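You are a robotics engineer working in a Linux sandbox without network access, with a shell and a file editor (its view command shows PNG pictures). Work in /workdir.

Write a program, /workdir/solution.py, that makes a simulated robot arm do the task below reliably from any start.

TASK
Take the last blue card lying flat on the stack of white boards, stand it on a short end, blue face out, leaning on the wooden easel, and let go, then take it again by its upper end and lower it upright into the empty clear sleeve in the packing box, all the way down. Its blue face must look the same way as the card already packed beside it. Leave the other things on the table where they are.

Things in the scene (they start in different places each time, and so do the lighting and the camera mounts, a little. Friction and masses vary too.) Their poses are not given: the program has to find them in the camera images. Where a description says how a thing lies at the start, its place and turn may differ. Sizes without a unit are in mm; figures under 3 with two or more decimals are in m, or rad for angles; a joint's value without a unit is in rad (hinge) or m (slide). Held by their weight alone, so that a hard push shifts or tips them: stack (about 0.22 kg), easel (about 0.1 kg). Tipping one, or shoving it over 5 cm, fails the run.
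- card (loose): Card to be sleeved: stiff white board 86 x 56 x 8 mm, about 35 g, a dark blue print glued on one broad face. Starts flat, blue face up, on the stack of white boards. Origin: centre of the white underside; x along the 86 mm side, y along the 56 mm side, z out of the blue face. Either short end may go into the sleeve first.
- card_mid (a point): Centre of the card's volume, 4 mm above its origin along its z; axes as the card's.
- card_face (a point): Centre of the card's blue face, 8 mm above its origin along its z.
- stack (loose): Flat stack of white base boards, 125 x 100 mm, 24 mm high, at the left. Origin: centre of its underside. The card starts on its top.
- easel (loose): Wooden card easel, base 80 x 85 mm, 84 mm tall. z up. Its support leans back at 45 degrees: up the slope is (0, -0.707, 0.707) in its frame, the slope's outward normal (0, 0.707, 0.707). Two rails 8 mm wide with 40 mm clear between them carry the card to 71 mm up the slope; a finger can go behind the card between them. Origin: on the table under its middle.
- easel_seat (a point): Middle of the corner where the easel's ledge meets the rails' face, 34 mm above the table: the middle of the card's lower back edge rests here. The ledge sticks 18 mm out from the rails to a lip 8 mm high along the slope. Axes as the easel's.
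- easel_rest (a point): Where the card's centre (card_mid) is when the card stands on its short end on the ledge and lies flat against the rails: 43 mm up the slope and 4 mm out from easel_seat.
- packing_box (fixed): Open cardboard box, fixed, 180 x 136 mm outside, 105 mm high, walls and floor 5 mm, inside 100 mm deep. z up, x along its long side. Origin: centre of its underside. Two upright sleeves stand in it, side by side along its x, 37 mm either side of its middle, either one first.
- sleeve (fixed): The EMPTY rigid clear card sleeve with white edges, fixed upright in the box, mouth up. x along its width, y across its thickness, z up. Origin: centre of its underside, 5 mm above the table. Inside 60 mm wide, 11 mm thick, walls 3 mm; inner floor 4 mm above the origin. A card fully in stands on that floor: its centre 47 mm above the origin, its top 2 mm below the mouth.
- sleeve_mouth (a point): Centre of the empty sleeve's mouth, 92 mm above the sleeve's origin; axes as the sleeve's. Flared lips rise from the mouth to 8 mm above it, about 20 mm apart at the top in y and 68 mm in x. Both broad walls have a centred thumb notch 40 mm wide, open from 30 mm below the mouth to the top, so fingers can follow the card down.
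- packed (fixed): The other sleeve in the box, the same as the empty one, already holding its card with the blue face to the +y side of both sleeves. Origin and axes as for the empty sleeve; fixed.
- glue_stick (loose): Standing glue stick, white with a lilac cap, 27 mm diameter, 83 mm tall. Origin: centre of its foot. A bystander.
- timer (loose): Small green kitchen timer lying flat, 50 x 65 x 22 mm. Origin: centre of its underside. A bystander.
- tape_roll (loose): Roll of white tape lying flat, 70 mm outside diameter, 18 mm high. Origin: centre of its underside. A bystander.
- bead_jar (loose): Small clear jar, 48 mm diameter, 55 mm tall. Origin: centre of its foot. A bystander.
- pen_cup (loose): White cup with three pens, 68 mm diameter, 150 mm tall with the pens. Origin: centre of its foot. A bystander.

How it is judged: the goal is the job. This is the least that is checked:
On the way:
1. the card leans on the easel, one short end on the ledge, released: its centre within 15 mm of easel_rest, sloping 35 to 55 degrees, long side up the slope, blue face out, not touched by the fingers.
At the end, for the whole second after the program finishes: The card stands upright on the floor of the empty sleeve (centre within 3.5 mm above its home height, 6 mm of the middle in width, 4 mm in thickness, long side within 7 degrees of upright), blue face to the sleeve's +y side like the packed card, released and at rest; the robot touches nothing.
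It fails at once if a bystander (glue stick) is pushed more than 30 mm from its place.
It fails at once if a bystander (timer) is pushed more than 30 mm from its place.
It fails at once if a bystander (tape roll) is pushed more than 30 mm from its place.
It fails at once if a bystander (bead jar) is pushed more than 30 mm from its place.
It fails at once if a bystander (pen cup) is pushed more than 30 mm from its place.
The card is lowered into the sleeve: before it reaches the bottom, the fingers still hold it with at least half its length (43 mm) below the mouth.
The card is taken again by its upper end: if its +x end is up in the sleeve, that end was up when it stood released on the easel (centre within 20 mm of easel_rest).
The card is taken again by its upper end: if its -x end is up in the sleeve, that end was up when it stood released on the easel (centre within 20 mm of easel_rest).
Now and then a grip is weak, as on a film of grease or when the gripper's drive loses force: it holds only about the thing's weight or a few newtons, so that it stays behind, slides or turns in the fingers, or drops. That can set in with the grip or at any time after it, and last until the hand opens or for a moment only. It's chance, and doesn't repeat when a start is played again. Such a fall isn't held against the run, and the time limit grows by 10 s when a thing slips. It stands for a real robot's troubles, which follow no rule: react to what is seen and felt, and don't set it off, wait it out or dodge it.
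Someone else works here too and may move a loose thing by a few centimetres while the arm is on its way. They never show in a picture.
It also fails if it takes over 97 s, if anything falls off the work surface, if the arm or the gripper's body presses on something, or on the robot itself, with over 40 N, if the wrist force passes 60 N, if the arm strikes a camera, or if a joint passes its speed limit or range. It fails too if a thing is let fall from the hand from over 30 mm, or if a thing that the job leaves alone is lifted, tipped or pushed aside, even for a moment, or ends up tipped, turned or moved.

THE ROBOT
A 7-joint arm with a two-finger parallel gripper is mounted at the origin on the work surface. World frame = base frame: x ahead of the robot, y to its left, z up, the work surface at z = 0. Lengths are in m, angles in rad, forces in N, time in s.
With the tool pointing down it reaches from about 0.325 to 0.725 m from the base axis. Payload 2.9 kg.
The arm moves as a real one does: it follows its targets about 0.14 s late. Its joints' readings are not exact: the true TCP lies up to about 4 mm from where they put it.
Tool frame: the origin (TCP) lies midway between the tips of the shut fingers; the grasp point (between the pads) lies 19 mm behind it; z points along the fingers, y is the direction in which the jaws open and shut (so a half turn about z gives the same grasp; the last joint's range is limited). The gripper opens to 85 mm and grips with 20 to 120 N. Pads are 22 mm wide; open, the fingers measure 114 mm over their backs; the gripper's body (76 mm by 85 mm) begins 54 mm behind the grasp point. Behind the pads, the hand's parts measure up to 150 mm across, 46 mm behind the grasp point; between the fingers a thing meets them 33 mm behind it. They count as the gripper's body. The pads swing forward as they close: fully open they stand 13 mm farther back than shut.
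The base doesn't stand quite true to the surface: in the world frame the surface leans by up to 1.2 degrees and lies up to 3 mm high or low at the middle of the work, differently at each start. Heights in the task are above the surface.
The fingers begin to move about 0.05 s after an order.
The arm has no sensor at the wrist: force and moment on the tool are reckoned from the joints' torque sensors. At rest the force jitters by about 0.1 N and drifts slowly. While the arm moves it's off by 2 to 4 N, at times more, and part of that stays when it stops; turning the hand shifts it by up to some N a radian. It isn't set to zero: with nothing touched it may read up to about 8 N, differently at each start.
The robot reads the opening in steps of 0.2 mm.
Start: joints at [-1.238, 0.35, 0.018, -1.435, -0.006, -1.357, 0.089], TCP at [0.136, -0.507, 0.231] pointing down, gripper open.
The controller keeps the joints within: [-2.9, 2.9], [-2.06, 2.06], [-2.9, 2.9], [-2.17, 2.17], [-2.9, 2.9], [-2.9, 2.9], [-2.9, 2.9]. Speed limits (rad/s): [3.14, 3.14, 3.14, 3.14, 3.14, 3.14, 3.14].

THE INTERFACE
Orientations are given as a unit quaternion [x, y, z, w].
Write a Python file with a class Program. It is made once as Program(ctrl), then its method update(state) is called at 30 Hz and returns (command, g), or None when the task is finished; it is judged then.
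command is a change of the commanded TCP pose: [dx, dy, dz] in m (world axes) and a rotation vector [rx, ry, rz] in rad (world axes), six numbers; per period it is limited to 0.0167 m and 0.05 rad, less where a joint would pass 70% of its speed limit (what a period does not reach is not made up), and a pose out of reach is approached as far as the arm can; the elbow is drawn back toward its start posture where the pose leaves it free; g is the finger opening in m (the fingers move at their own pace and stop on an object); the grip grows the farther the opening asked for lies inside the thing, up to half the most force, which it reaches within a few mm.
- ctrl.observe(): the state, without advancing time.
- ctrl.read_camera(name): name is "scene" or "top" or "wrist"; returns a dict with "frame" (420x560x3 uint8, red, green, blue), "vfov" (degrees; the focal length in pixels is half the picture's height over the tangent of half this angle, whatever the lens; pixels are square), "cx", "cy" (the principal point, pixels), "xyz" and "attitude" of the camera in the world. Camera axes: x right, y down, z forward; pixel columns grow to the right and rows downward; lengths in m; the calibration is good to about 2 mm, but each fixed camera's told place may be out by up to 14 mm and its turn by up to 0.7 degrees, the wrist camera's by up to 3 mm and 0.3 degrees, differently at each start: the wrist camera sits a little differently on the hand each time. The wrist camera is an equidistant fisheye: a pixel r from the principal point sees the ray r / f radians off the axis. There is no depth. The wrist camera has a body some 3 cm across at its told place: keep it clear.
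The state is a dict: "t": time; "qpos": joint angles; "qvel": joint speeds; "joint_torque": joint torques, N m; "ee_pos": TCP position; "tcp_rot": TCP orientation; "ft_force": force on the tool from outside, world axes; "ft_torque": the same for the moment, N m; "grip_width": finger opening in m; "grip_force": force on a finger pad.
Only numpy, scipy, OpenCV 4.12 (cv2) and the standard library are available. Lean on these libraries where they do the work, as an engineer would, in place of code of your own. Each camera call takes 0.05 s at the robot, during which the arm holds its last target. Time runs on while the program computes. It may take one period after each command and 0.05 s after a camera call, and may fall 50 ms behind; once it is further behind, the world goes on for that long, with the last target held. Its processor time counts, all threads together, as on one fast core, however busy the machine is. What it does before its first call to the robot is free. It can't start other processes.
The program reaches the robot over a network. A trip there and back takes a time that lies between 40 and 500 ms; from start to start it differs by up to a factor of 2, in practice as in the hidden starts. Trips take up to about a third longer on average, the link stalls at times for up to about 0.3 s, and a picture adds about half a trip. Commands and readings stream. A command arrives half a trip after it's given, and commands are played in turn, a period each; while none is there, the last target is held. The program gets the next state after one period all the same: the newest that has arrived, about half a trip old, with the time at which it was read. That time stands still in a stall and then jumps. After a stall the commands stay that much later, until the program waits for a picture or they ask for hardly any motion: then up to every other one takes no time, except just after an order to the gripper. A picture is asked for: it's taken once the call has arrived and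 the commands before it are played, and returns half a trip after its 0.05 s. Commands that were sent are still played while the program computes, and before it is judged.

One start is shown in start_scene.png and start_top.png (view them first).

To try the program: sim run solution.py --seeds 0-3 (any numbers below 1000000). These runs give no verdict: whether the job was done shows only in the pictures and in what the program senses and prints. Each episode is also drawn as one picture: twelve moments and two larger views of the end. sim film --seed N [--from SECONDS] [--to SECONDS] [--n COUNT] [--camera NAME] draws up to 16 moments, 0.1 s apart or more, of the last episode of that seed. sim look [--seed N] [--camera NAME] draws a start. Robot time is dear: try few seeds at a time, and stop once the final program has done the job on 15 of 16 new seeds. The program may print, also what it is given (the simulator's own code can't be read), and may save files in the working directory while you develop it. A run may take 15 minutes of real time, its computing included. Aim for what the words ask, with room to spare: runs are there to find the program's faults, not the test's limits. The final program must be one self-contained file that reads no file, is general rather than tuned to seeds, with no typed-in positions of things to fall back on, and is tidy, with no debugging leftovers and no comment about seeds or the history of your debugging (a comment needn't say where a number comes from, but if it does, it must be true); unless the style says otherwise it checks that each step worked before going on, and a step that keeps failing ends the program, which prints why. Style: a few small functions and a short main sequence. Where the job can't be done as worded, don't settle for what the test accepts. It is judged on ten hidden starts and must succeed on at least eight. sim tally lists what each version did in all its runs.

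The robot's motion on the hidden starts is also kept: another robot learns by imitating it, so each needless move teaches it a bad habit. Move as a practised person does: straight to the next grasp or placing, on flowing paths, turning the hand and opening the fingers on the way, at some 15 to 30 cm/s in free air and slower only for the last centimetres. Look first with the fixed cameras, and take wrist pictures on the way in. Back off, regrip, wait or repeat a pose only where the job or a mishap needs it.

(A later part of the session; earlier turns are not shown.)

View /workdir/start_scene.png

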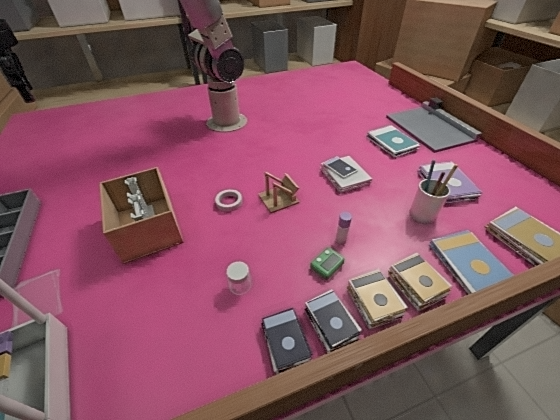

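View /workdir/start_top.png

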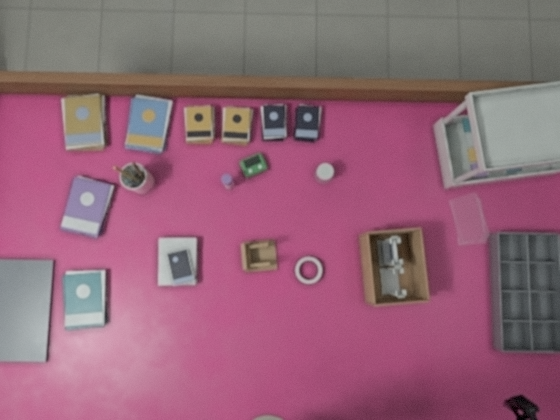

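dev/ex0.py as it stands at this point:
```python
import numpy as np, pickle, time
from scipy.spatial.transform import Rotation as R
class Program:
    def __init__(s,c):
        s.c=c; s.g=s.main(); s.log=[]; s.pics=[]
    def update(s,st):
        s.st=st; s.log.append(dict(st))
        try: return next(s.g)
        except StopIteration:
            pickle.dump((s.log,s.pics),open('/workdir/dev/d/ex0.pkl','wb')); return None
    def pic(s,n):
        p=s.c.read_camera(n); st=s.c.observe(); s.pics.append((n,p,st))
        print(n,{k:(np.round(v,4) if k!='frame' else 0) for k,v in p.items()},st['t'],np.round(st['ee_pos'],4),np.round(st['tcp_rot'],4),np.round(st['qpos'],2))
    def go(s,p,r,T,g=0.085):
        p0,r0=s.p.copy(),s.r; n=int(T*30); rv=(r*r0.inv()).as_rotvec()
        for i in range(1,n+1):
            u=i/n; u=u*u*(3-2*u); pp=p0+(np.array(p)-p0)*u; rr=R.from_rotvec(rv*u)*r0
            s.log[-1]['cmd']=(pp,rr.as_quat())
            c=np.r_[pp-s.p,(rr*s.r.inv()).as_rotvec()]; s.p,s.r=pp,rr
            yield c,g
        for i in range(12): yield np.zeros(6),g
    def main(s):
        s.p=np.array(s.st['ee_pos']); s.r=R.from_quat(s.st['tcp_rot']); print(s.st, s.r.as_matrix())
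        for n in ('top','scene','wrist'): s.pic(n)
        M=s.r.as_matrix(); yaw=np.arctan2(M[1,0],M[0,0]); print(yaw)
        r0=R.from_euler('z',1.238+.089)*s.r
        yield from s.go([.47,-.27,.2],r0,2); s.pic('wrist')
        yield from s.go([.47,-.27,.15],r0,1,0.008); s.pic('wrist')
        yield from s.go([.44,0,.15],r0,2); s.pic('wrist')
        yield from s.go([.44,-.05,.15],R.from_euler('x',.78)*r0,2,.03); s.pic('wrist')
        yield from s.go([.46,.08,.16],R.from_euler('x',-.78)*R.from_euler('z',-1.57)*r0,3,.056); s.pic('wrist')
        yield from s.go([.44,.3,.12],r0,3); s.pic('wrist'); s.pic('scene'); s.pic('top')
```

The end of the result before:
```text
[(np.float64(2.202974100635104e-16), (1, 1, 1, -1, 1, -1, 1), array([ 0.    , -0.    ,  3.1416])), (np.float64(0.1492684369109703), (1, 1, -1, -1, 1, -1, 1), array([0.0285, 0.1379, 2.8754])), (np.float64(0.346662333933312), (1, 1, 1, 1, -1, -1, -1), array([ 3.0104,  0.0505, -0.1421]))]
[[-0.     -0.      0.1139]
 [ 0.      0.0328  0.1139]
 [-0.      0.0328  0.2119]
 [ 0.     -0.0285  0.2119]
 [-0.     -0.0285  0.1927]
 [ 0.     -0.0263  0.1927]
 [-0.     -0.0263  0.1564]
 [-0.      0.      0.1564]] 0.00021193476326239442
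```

```bash
cd /workdir; cat > dev/cam.py <<'E'
import numpy as np,cv2,pickle
from scipy.spatial.transform import Rotation as R
np.set_printoptions(precision=4,suppress=True,linewidth=200)
class Cam:
    def __init__(s,n,p):
        s.fish=n=='wrist'; s.im=p['frame']; s.f=210/np.tan(np.radians(p['vfov'])/2); s.c=np.array([p['cx'],p['cy']]); s.p=np.array(p['xyz']); s.R=R.from_quat(p['attitude']).as_matrix()
    def proj(s,X):
        v=(np.asarray(X)-s.p)@s.R
        if not s.fish: return s.c+s.f*v[...,:2]/v[...,2:]
        r=np.linalg.norm(v[...,:2],axis=-1,keepdims=True)+1e-12
        return s.c+s.f*v[...,:2]/r*np.arctan2(r,v[...,2:])
    def ray(s,u):
        d=(np.asarray(u,float)-s.c)/s.f
        if s.fish:
            r=np.linalg.norm(d,axis=-1,keepdims=True)+1e-12; v=np.concatenate([d/r*np.sin(r),np.cos(r)],-1)
        else: v=np.concatenate([d,np.ones_like(d[...,:1])],-1)
        return v@s.R.T
    def hit(s,u,z):
        d=s.ray(u); return s.p+d*(z-s.p[2])/d[...,2:]
E
python3 -c "
import sys;sys.path.insert(0,'dev')
from cam import *
log,pics=pickle.load(open('dev/d/ex0.pkl','rb'))
c=[Cam(n,p) for n,p,s in pics]
print(c[0].hit([280,236],.02),c[0].hit([148,250],.03),c[0].hit([373,220],.1))
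print(c[5].hit([460/1.6,(810-672)/1.6],.02),c[8].hit([(1250-896)/1.6,(1535-1344)/1.6],.032))
"
cat > dev/ex1.py <<'E'
exec(open('/workdir/dev/ex0.py').read().split("    def main")[0].replace('ex0.pkl','ex1.pkl').replace('u=u*u*(3-2*u)','u=u**3*(10-15*u+6*u*u)').replace('range(12)','range(36)')+'''
    def main(s):
        s.p=np.array([.136,-.507,.231]); s.r=R.from_euler('z',-1.238+.018-.089-.002)*R.from_euler('x',np.pi)
        r0=R.from_euler('x',np.pi); E=np.array([.555,0,0]); rz=lambda a:R.from_euler('z',a); rx=lambda a:R.from_euler('x',a); ry=lambda a:R.from_euler('y',a)
        yield from s.go([.53,-.27,.15],r0,2.5,.008); s.pic('wrist')
        yield from s.go([.53,-.21,.19],r0,1,.008); s.pic('wrist')
        yield from s.go(E+[-.06,-.04,.12],rx(.78)*r0,2.5,.03); s.pic('wrist')
        yield from s.go(E+[-.07,0,.08],r0,2,.085); s.pic('wrist')
        yield from s.go(E+[-.10,0,.06],ry(-.6)*r0,2,.085); s.pic('wrist')
        yield from s.go(E+[0,.01,.13],rx(-.78)*rz(1.57)*r0,3,.056); s.pic('wrist')
        yield from s.go(E+[0.0,.02,.13],rx(-.3)*rz(.9)*r0,2,.085); s.pic('wrist')
        yield from s.go([.48,.33,.09],r0,3); s.pic('wrist')
''')
E
sim run dev/ex1.py --seeds 1 | cut -c1-400
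```

```text
[0.5318 0.0067 0.02  ] [0.5014 0.3561 0.03  ] [ 0.5623 -0.2262  0.1   ]
[ 0.5356 -0.0111  0.02  ] [0.5009 0.3391 0.032 ]
seed 1: ran (33.26 s)
  peaks (forces smoothed over 0.04 s; joint_speed as a share of its limit): {'wrist_N': 1.74, 'joint_speed': 0.68}
  printed:
    wrist {'frame': 0, 'vfov': np.float64(65.7065), 'cx': np.float64(280.5888), 'cy': np.float64(210.7703), 'xyz': array([ 0.6108, -0.2735,  0.2933]), 'attitude': array([ 0.699 , -0.6966, -0.1141,  0.1146])} 4.0833 [ 0.5297 -0.27    0.1503] [ 1.e+00  1.e-03 -4.e-04 -1.e-04] [-0.54  0.53  0.21 -1.38 -0.11 -1.24 -0.32]
    wrist {'frame': 0, 'vfov': np.float64(65.7065), 'cx': np.float64(280.5888), 'cy': np.float64(210.7703), 'xyz': array([ 0.6103, -0.2147,  0.3337]), 'attitude': array([ 0.6983, -0.6974, -0.1137,  0.1142])} 6.8417 [ 0.5293 -0.2114  0.1904] [ 1.e+00 -2.e-04 -1.e-04 -0.e+00] [-0.39  0.46  0.12 -1.38 -0.06 -1.3  -0.26]
    wrist {'frame': 0, 'vfov': np.float64(65.7065), 'cx': np.float64(280.5888), 'cy': np.float64(210.7703), 'xyz': array([ 0.5759, -0.1432,  0.2196]), 'attitude': array([ 0.69  , -0.6009, -0.3702, -0.1602])} 11.0667 [ 0.4949 -0.04    0.1204] [ 9.248e-01  1.100e-03  4.000e-04 -3.805e-01] [-0.61  0.59  0.27 -1.55  0.58 -1.38 -0.58]
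    wrist {'frame': 0, 'vfov': np.float64(65.7065), 'cx': np.float64(280.5888), 'cy': np.float64(210.7703), 'xyz': array([ 0.5658, -0.0036,  0.2233]), 'attitude': array([ 0.6991, -0.6966, -0.1137,  0.1145])} 14.8083 [ 4.849e-01 -1.000e-04  8.020e-02] [1.e+00 1.e-03 1.e-04 0.e+00] [ 0.08  0.41  0.01 -1.78 -0.01 -0.95  0.09]
    wrist {'frame': 0, 'vfov': np.float64(65.7065), 'cx': np.float64(280.5888), 'cy': np.float64(210.7703), 'xyz': array([ 0.4421, -0.0036,  0.2243]), 'attitude': array([ 0.7018, -0.6995,  0.0959, -0.0948])} 18.5083 [ 4.551e-01 -1.000e-04  6.040e-02] [9.562e-01 1.000e-03 2.928e-01 1.000e-04] [ 0.75  0.4  -0.79 -2.17  1.29 -0.24 -1.13]
    wrist {'frame': 0, 'vfov': np.float64(65.7065), 'cx': np.float64(280.5888), 'cy': np.float64(210.7703), 'xyz': array([0.5587, 0.1684, 0.1742]), 'attitude': array([ 8.500e-01,  1.200e-03, -3.000e-04,  5.268e-01])} 23.2333 [0.5551 0.0099 0.1304] [ 0.653   0.6535 -0.2709  0.2704] [ 0.74  0.84 -0.49 -1.41 -0.39 -1.27 -1.05]
    wrist {'frame': 0, 'vfov': np.float64(65.7065), 'cx': np.float64(280.5888), 'cy': np.float64(210.7703), 'xyz': array([0.6089, 0.1213, 0.2484]), 'attitude': array([ 0.8985, -0.3275, -0.0045,  0.2922])} 27.0917 [0.5552 0.02   0.1304] [ 0.8898  0.4306 -0.0676  0.1356] [ 0.44  0.6  -0.24 -1.46 -0.17 -1.18 -0.6 ]
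    wrist {'frame': 0, 'vfov': np.float64(65.7065), 'cx': np.float64(280.5888), 'cy': np.float64(210.7703), 'xyz': array([0.5619, 0.3264, 0.233 ]), 'attitude': array([ 0.6987, -0.6964, -0.1158,  0.1162])} 31.8083 [0.4801 0.3299 0.0904] [ 1.0e+00  9.0e-04 -2.8e-03 -2.0e-04] [ 0.71  0.61 -0.05 -1.43  0.03 -1.11  0.65]
seed 1 drawn, picture: /workdir/pics/film_2_1.png
1 run
```

```bash
cd /workdir; cat > dev/v1.py <<'E'
import sys;sys.path.insert(0,'dev')
from cam import *
log,pics=pickle.load(open('dev/d/ex1.pkl','rb'))
c=[Cam(n,p) for n,p,s in pics]
def crop(k,P,h=110,z=4):
    u=k.proj(P).round().astype(int); M=np.array([[z,0,-(u[0]-h)*z+(z-1)/2],[0,z,-(u[1]-h)*z+(z-1)/2]],float)
    print(u-h)
    return cv2.warpAffine(k.im[...,::-1],M,(2*h*z,2*h*z),flags=cv2.INTER_CUBIC)
E=[.535,-.011,.04]
ims=[crop(c[i],E) for i in (2,3,4,5)]
cv2.imwrite('m.png',np.vstack([np.hstack(ims[i:i+2]) for i in (0,2)]))
ims=[crop(c[i],[.565,-.24,.1],150,3) for i in (0,1)]+[crop(c[6],E,150,3),crop(c[7],[.5,.34,.03],150,3)]
cv2.imwrite('m2.png',np.vstack([np.hstack(ims[i:i+2]) for i in (0,2)]))
last=None
for s in log[::2]:
    if 'cmd' in s: last=s['cmd'][0]; fin=None
    else: print(round(s['t'],2),((s['ee_pos']-last)*1e3).round(1),s['ft_force'].round(1),np.abs(s['qvel']).max().round(2))
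E
python3 dev/v1.py
```

View /workdir/m.png

View /workdir/m2.png

```text
[217  56]
[183  50]
[182  37]
[136  42]
[76 31]
[165  18]
[108  79]
[110  50]
2.38 [-19.1  -8.4   5.3] [ 0.6  2.9 -0.8] 0.2
2.45 [-13.3  -6.    3.6] [ 0.7  2.6 -0.3] 0.17
2.5 [-10.2  -5.2   2.6] [-0.6  2.1 -0.8] 0.14
2.57 [-6.8 -4.3  1.6] [ 0.1  1.2 -0.4] 0.11
2.63 [-4.3 -3.6  1. ] [-0.3  2.2 -0.5] 0.09
2.73 [-2.4 -3.2  0.7] [-0.7  2.  -1.2] 0.09
2.79 [-1.7 -3.1  0.6] [-0.7  2.4 -1.2] 0.09
2.86 [-1.3 -2.5  0.5] [-0.7  2.2 -1.1] 0.09
2.91 [-1.1 -2.1  0.5] [-1.   2.  -0.8] 0.09
2.94 [-1.  -1.9  0.5] [-1.3  2.1 -0.8] 0.09
3.0 [-0.9 -1.7  0.4] [-1.4  1.9 -0.6] 0.09
3.06 [-0.9 -1.7  0.4] [-0.9  1.9 -0.3] 0.09
3.18 [-1.2 -2.   0.4] [-0.9  2.3 -0.5] 0.09
3.25 [-1.3 -2.1  0.3] [-0.4  1.9 -0.6] 0.08
3.33 [-0.8 -1.2  0.3] [-1.   2.1  0.1] 0.08
3.38 [-0.7 -0.9  0.3] [-1.3  2.3 -0. ] 0.08
3.44 [-0.5 -0.5  0.3] [-1.4  2.   0.1] 0.08
3.52 [-0.4 -0.3  0.3] [-0.6  2.3  0. ] 0.07
5.12 [  1.6 -20.7 -13.4] [1.5 1.8 1.6] 0.18
5.2 [  2.2 -12.   -8.7] [1.2 1.9 1.3] 0.15
5.27 [ 2.8 -5.  -5.4] [0.4 2.7 0.3] 0.2
5.34 [ 3.4  1.8 -2.5] [0.3 1.5 1. ] 0.14
5.39 [ 3.4  4.1 -1.3] [1.3 2.3 1.1] 0.06
5.46 [ 1.9  2.6 -0.4] [0.3 0.5 1.2] 0.07
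5.53 [ 0.7  1.3 -0.1] [0.7 1.2 1. ] 0.05
5.6 [-0.3 -0.2 -0.2] [-0.5  1.7  0.7] 0.05
5.66 [-1.1 -1.3 -0.1] [-0.5  1.6  0.8] 0.05
5.72 [-1.9 -2.6 -0.2] [-0.1  1.4  1.1] 0.05
5.81 [-2.9 -3.8 -0.1] [0.1 0.2 1.1] 0.06
5.86 [-2.9 -3.3 -0.1] [-0.2  0.1  0.9] 0.05
5.94 [-2.2 -1.2 -0.1] [-0.8  0.9  1.3] 0.05
6.01 [-1.7  0.6 -0.2] [-2.   1.   0.3] 0.07
6.07 [-0.8  1.4  0.4] [-0.3  1.   0.7] 0.06
6.12 [-0.2  1.9  1. ] [-0.6  1.1  0.3] 0.04
6.19 [0.2 2.1 1.5] [-1.2  1.   0. ] 0.04
6.28 [0.3 1.6 2. ] [-1.6  1.3  0. ] 0.04
9.35 [  2.2 -13.9   3.9] [0.3 0.6 1. ] 0.18
9.43 [ 1.4 -9.3  2.6] [ 0.2 -1.2 -0.6] 0.14
9.47 [ 1.  -6.9  1.9] [ 1.4 -1.5  0.1] 0.12
9.53 [ 0.7 -5.   1.4] [ 1.1 -0.7  0.6] 0.09
9.6 [ 0.3 -2.9  0.8] [ 1.3 -0.1  1. ] 0.06
9.69 [ 0.1 -1.4  0.4] [ 1.8 -0.1  1.5] 0.03
9.76 [-0.  -0.8  0.3] [ 0.9 -0.2  1.8] 0.02
9.82 [-0.  -0.5  0.3] [ 0.4 -0.5  1.8] 0.01
9.89 [-0.  -0.3  0.3] [ 0.4 -0.5  1.5] 0.0
9.96 [-0.1 -0.3  0.3] [ 0.1 -0.7  1.5] 0.0
10.03 [-0.1 -0.2  0.3] [ 0.1 -0.7  1.4] 0.0
10.09 [-0.1 -0.2  0.3] [ 0.2 -0.6  1.4] 0.0
10.15 [-0.1 -0.1  0.3] [ 0.3 -0.7  1.5] 0.0
10.2 [-0.1 -0.1  0.3] [ 0.4 -0.8  1.6] 0.0
10.27 [-0.1 -0.1  0.3] [ 0.4 -0.8  1.3] 0.0
10.35 [-0.1 -0.1  0.3] [ 0.2 -0.9  1.5] 0.0
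10.43 [-0.1 -0.1  0.3] [ 0.4 -0.7  1.6] 0.0
10.49 [-0.1 -0.1  0.3] [ 0.3 -0.7  1.5] 0.0
13.03 [0.7 6.9 4.5] [ 1.3 -1.1  1.5] 0.55
13.1 [0.1 7.8 3.5] [0.7 0.6 0.6] 0.45
13.19 [-0.6  9.3  2.7] [-0.4 -0.1  0.6] 0.33
13.27 [-0.8  9.6  2.6] [0.7 1.6 0.9] 0.21
13.32 [-0.3  8.1  2.8] [1.3 1.7 0.7] 0.15
13.39 [-0.  6.  3.] [1.  1.2 1.6] 0.09
13.47 [0.1 4.1 2.5] [1.6 2.1 1.7] 0.06
13.53 [-0.   2.9  2. ] [1.8 2.2 1.5] 0.05
13.6 [-0.3  1.6  1.3] [1.6 1.8 1.1] 0.04
13.67 [-0.6  0.8  0.8] [1.8 2.  1. ] 0.03
13.73 [-0.8  0.2  0.4] [1.3 2.5 0.5] 0.03
13.79 [-1.  -0.2  0.1] [ 1.9  2.6 -0.3] 0.03
13.85 [-1.2 -0.5 -0.1] [ 1.7  2.8 -0.2] 0.03
13.9 [-1.3 -0.8 -0.2] [ 1.3  3.  -0.5] 0.03
13.93 [-1.4 -0.9 -0.3] [ 1.3  2.8 -0.7] 0.03
14.0 [-1.6 -1.1 -0.4] [ 1.6  2.7 -0.4] 0.03
14.09 [-1.9 -1.1 -0.7] [ 1.2  2.9 -0.2] 0.03
14.13 [-2.  -0.9 -0.8] [ 1.3  2.7 -0.4] 0.03
16.74 [4.4 2.8 4.6] [-1.2  1.4  2.3] 2.14
16.86 [2.6 2.2 3.6] [-0.7  2.4  1.5] 2.02
16.93 [2.2 1.5 3.4] [-1.2  1.7  0.9] 1.79
17.01 [2.1 0.2 3.4] [-1.8  1.   1.3] 1.34
17.04 [2.  0.2 3.3] [-1.5  1.   1.8] 1.14
17.11 [2.  0.1 3.3] [-1.3  1.3  1.7] 0.75
17.2 [2.  0.1 3.3] [-1.4  2.   1.9] 0.32
17.26 [2.  0.2 3.2] [-1.5  1.8  2.2] 0.16
17.31 [1.9 0.3 2.9] [-1.2  1.6  1.8] 0.09
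17.38 [1.3 0.2 2.2] [-0.8  1.6  1.2] 0.04
17.47 [0.7 0.1 1.5] [-0.6  1.6  1.9] 0.02
17.52 [0.6 0.  1.2] [-0.5  1.2  1.7] 0.01
17.58 [ 0.4 -0.   0.9] [-0.5  1.6  1.8] 0.04
17.63 [ 0.3 -0.1  0.8] [-0.7  1.8  1.7] 0.01
17.73 [ 0.2 -0.1  0.6] [-0.8  1.8  1.6] 0.01
17.81 [ 0.2 -0.1  0.5] [-0.9  2.1  2. ] 0.01
17.88 [ 0.1 -0.1  0.4] [-0.8  2.1  1.8] 0.0
17.94 [ 0.1 -0.1  0.4] [-0.9  2.2  2. ] 0.0
21.5 [-4.5 -0.3 -2.8] [-3.8  4.1 -1.2] 0.3
21.56 [-3.5 -0.2 -2. ] [-1.9  3.7 -1.3] 0.28
21.59 [-2.9 -0.1 -1.7] [-1.4  3.3 -1.5] 0.27
21.65 [-2.2 -0.  -1.6] [-3.   3.3 -1.6] 0.23
21.77 [-1.2 -0.3 -2.7] [-1.7  3.4 -1.9] 0.16
21.84 [-0.5 -0.1 -2.6] [-2.4  4.4 -1.5] 0.15
21.89 [ 0.1  0.  -1.9] [-3.1  3.6 -1.5] 0.13
21.98 [ 1.1  0.4 -0.6] [-4.   2.8 -3.2] 0.13
22.04 [1.9 0.9 0.2] [-3.1  3.2 -2.8] 0.12
22.11 [1.8 0.9 0.6] [-2.9  3.2 -2.6] 0.12
22.16 [1.5 0.7 0.6] [-2.8  3.2 -2.7] 0.12
22.23 [1.1 0.4 0.6] [-2.6  2.9 -2.5] 0.12
22.3 [0.8 0.2 0.6] [-2.6  3.  -2.2] 0.11
22.38 [0.5 0.1 0.5] [-2.6  2.9 -2.1] 0.11
22.44 [0.4 0.1 0.5] [-2.6  3.1 -2.2] 0.11
22.5 [0.3 0.  0.5] [-2.7  3.1 -2. ] 0.1
22.54 [0.3 0.  0.4] [-2.6  3.3 -1.8] 0.1
22.62 [0.2 0.  0.4] [-2.9  3.2 -1.9] 0.1
25.25 [ 0.7 -1.2  1.5] [-0.8  4.7  0.2] 0.2
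25.32 [ 0.5 -0.9  1.2] [-0.4  4.4  0. ] 0.15
25.38 [ 0.4 -0.8  1. ] [-0.8  3.8 -0.9] 0.12
25.44 [ 0.2 -0.5  0.8] [-0.7  3.9 -0.3] 0.11
25.51 [ 0.2 -0.3  0.6] [-0.4  4.  -0.7] 0.09
25.58 [0.1 0.  0.5] [-0.2  4.  -0.8] 0.08
25.66 [-0.2  0.7  0.1] [-0.3  3.4 -0.8] 0.08
25.69 [-0.3  1.1 -0.1] [ 0.5  4.2 -1. ] 0.08
25.74 [-0.4  1.4 -0.3] [ 0.6  3.8 -0.7] 0.08
25.86 [-0.2  1.  -0. ] [ 0.4  4.3 -1. ] 0.08
25.88 [-0.2  0.9 -0. ] [ 0.1  4.4 -1. ] 0.08
25.95 [-0.1  0.6  0.1] [ 0.5  4.7 -0.8] 0.08
26.06 [0.  0.4 0.2] [ 0.8  3.9 -1.2] 0.07
26.1 [0.1 0.3 0.2] [ 0.4  3.8 -1.3] 0.07
26.18 [0.2 0.2 0.3] [ 0.1  4.1 -1.4] 0.07
26.26 [0.2 0.2 0.3] [ 0.3  4.2 -1.4] 0.07
26.32 [0.3 0.1 0.3] [ 0.5  4.1 -1.3] 0.07
26.38 [0.4 0.1 0.3] [ 0.4  4.  -1.5] 0.07
30.07 [  0.5 -13.1   4.3] [-0.4  0.1  1.7] 0.22
30.14 [ 0.3 -9.   3.4] [-0.3  1.2  0.4] 0.18
30.23 [-0.  -5.3  2.3] [ 1.3  2.6 -0.8] 0.13
30.27 [-0.2 -3.9  1.8] [ 1.3  2.5 -0.7] 0.11
30.33 [-0.6 -2.   1.2] [ 0.   2.  -0.5] 0.08
30.4 [-1.3 -0.   0.7] [ 1.5  3.1 -0.2] 0.05
30.45 [-1.8  1.3  0.5] [ 2.3  3.5 -0.3] 0.06
30.52 [-1.6  1.8  0.3] [ 2.3  3.6 -0.3] 0.05
30.62 [-0.7  1.5  0.1] [ 1.9  3.  -0.4] 0.05
30.68 [-0.2  1.4 -0. ] [ 1.6  3.6 -0.6] 0.05
30.76 [ 0.3  1.3 -0.2] [ 1.8  3.8 -0.6] 0.05
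30.82 [ 0.7  1.2 -0.3] [ 2.   3.5 -0.4] 0.04
30.88 [ 1.   1.2 -0.4] [ 1.8  3.1 -0.1] 0.04
30.92 [ 1.1  1.2 -0.6] [ 2.3  3.3 -0.2] 0.04
31.01 [ 0.5  0.5 -1.5] [ 1.9  2.8 -0.3] 0.04
31.09 [ 0.2  0.2 -1.3] [ 1.8  2.7 -0.3] 0.04
31.16 [ 0.2  0.1 -0.8] [ 1.4  2.7 -0.6] 0.04
31.2 [ 0.2  0.1 -0.6] [ 1.3  2.9 -0.2] 0.04
31.28 [ 0.2  0.  -0.2] [ 1.1  1.9 -0.3] 0.04
```

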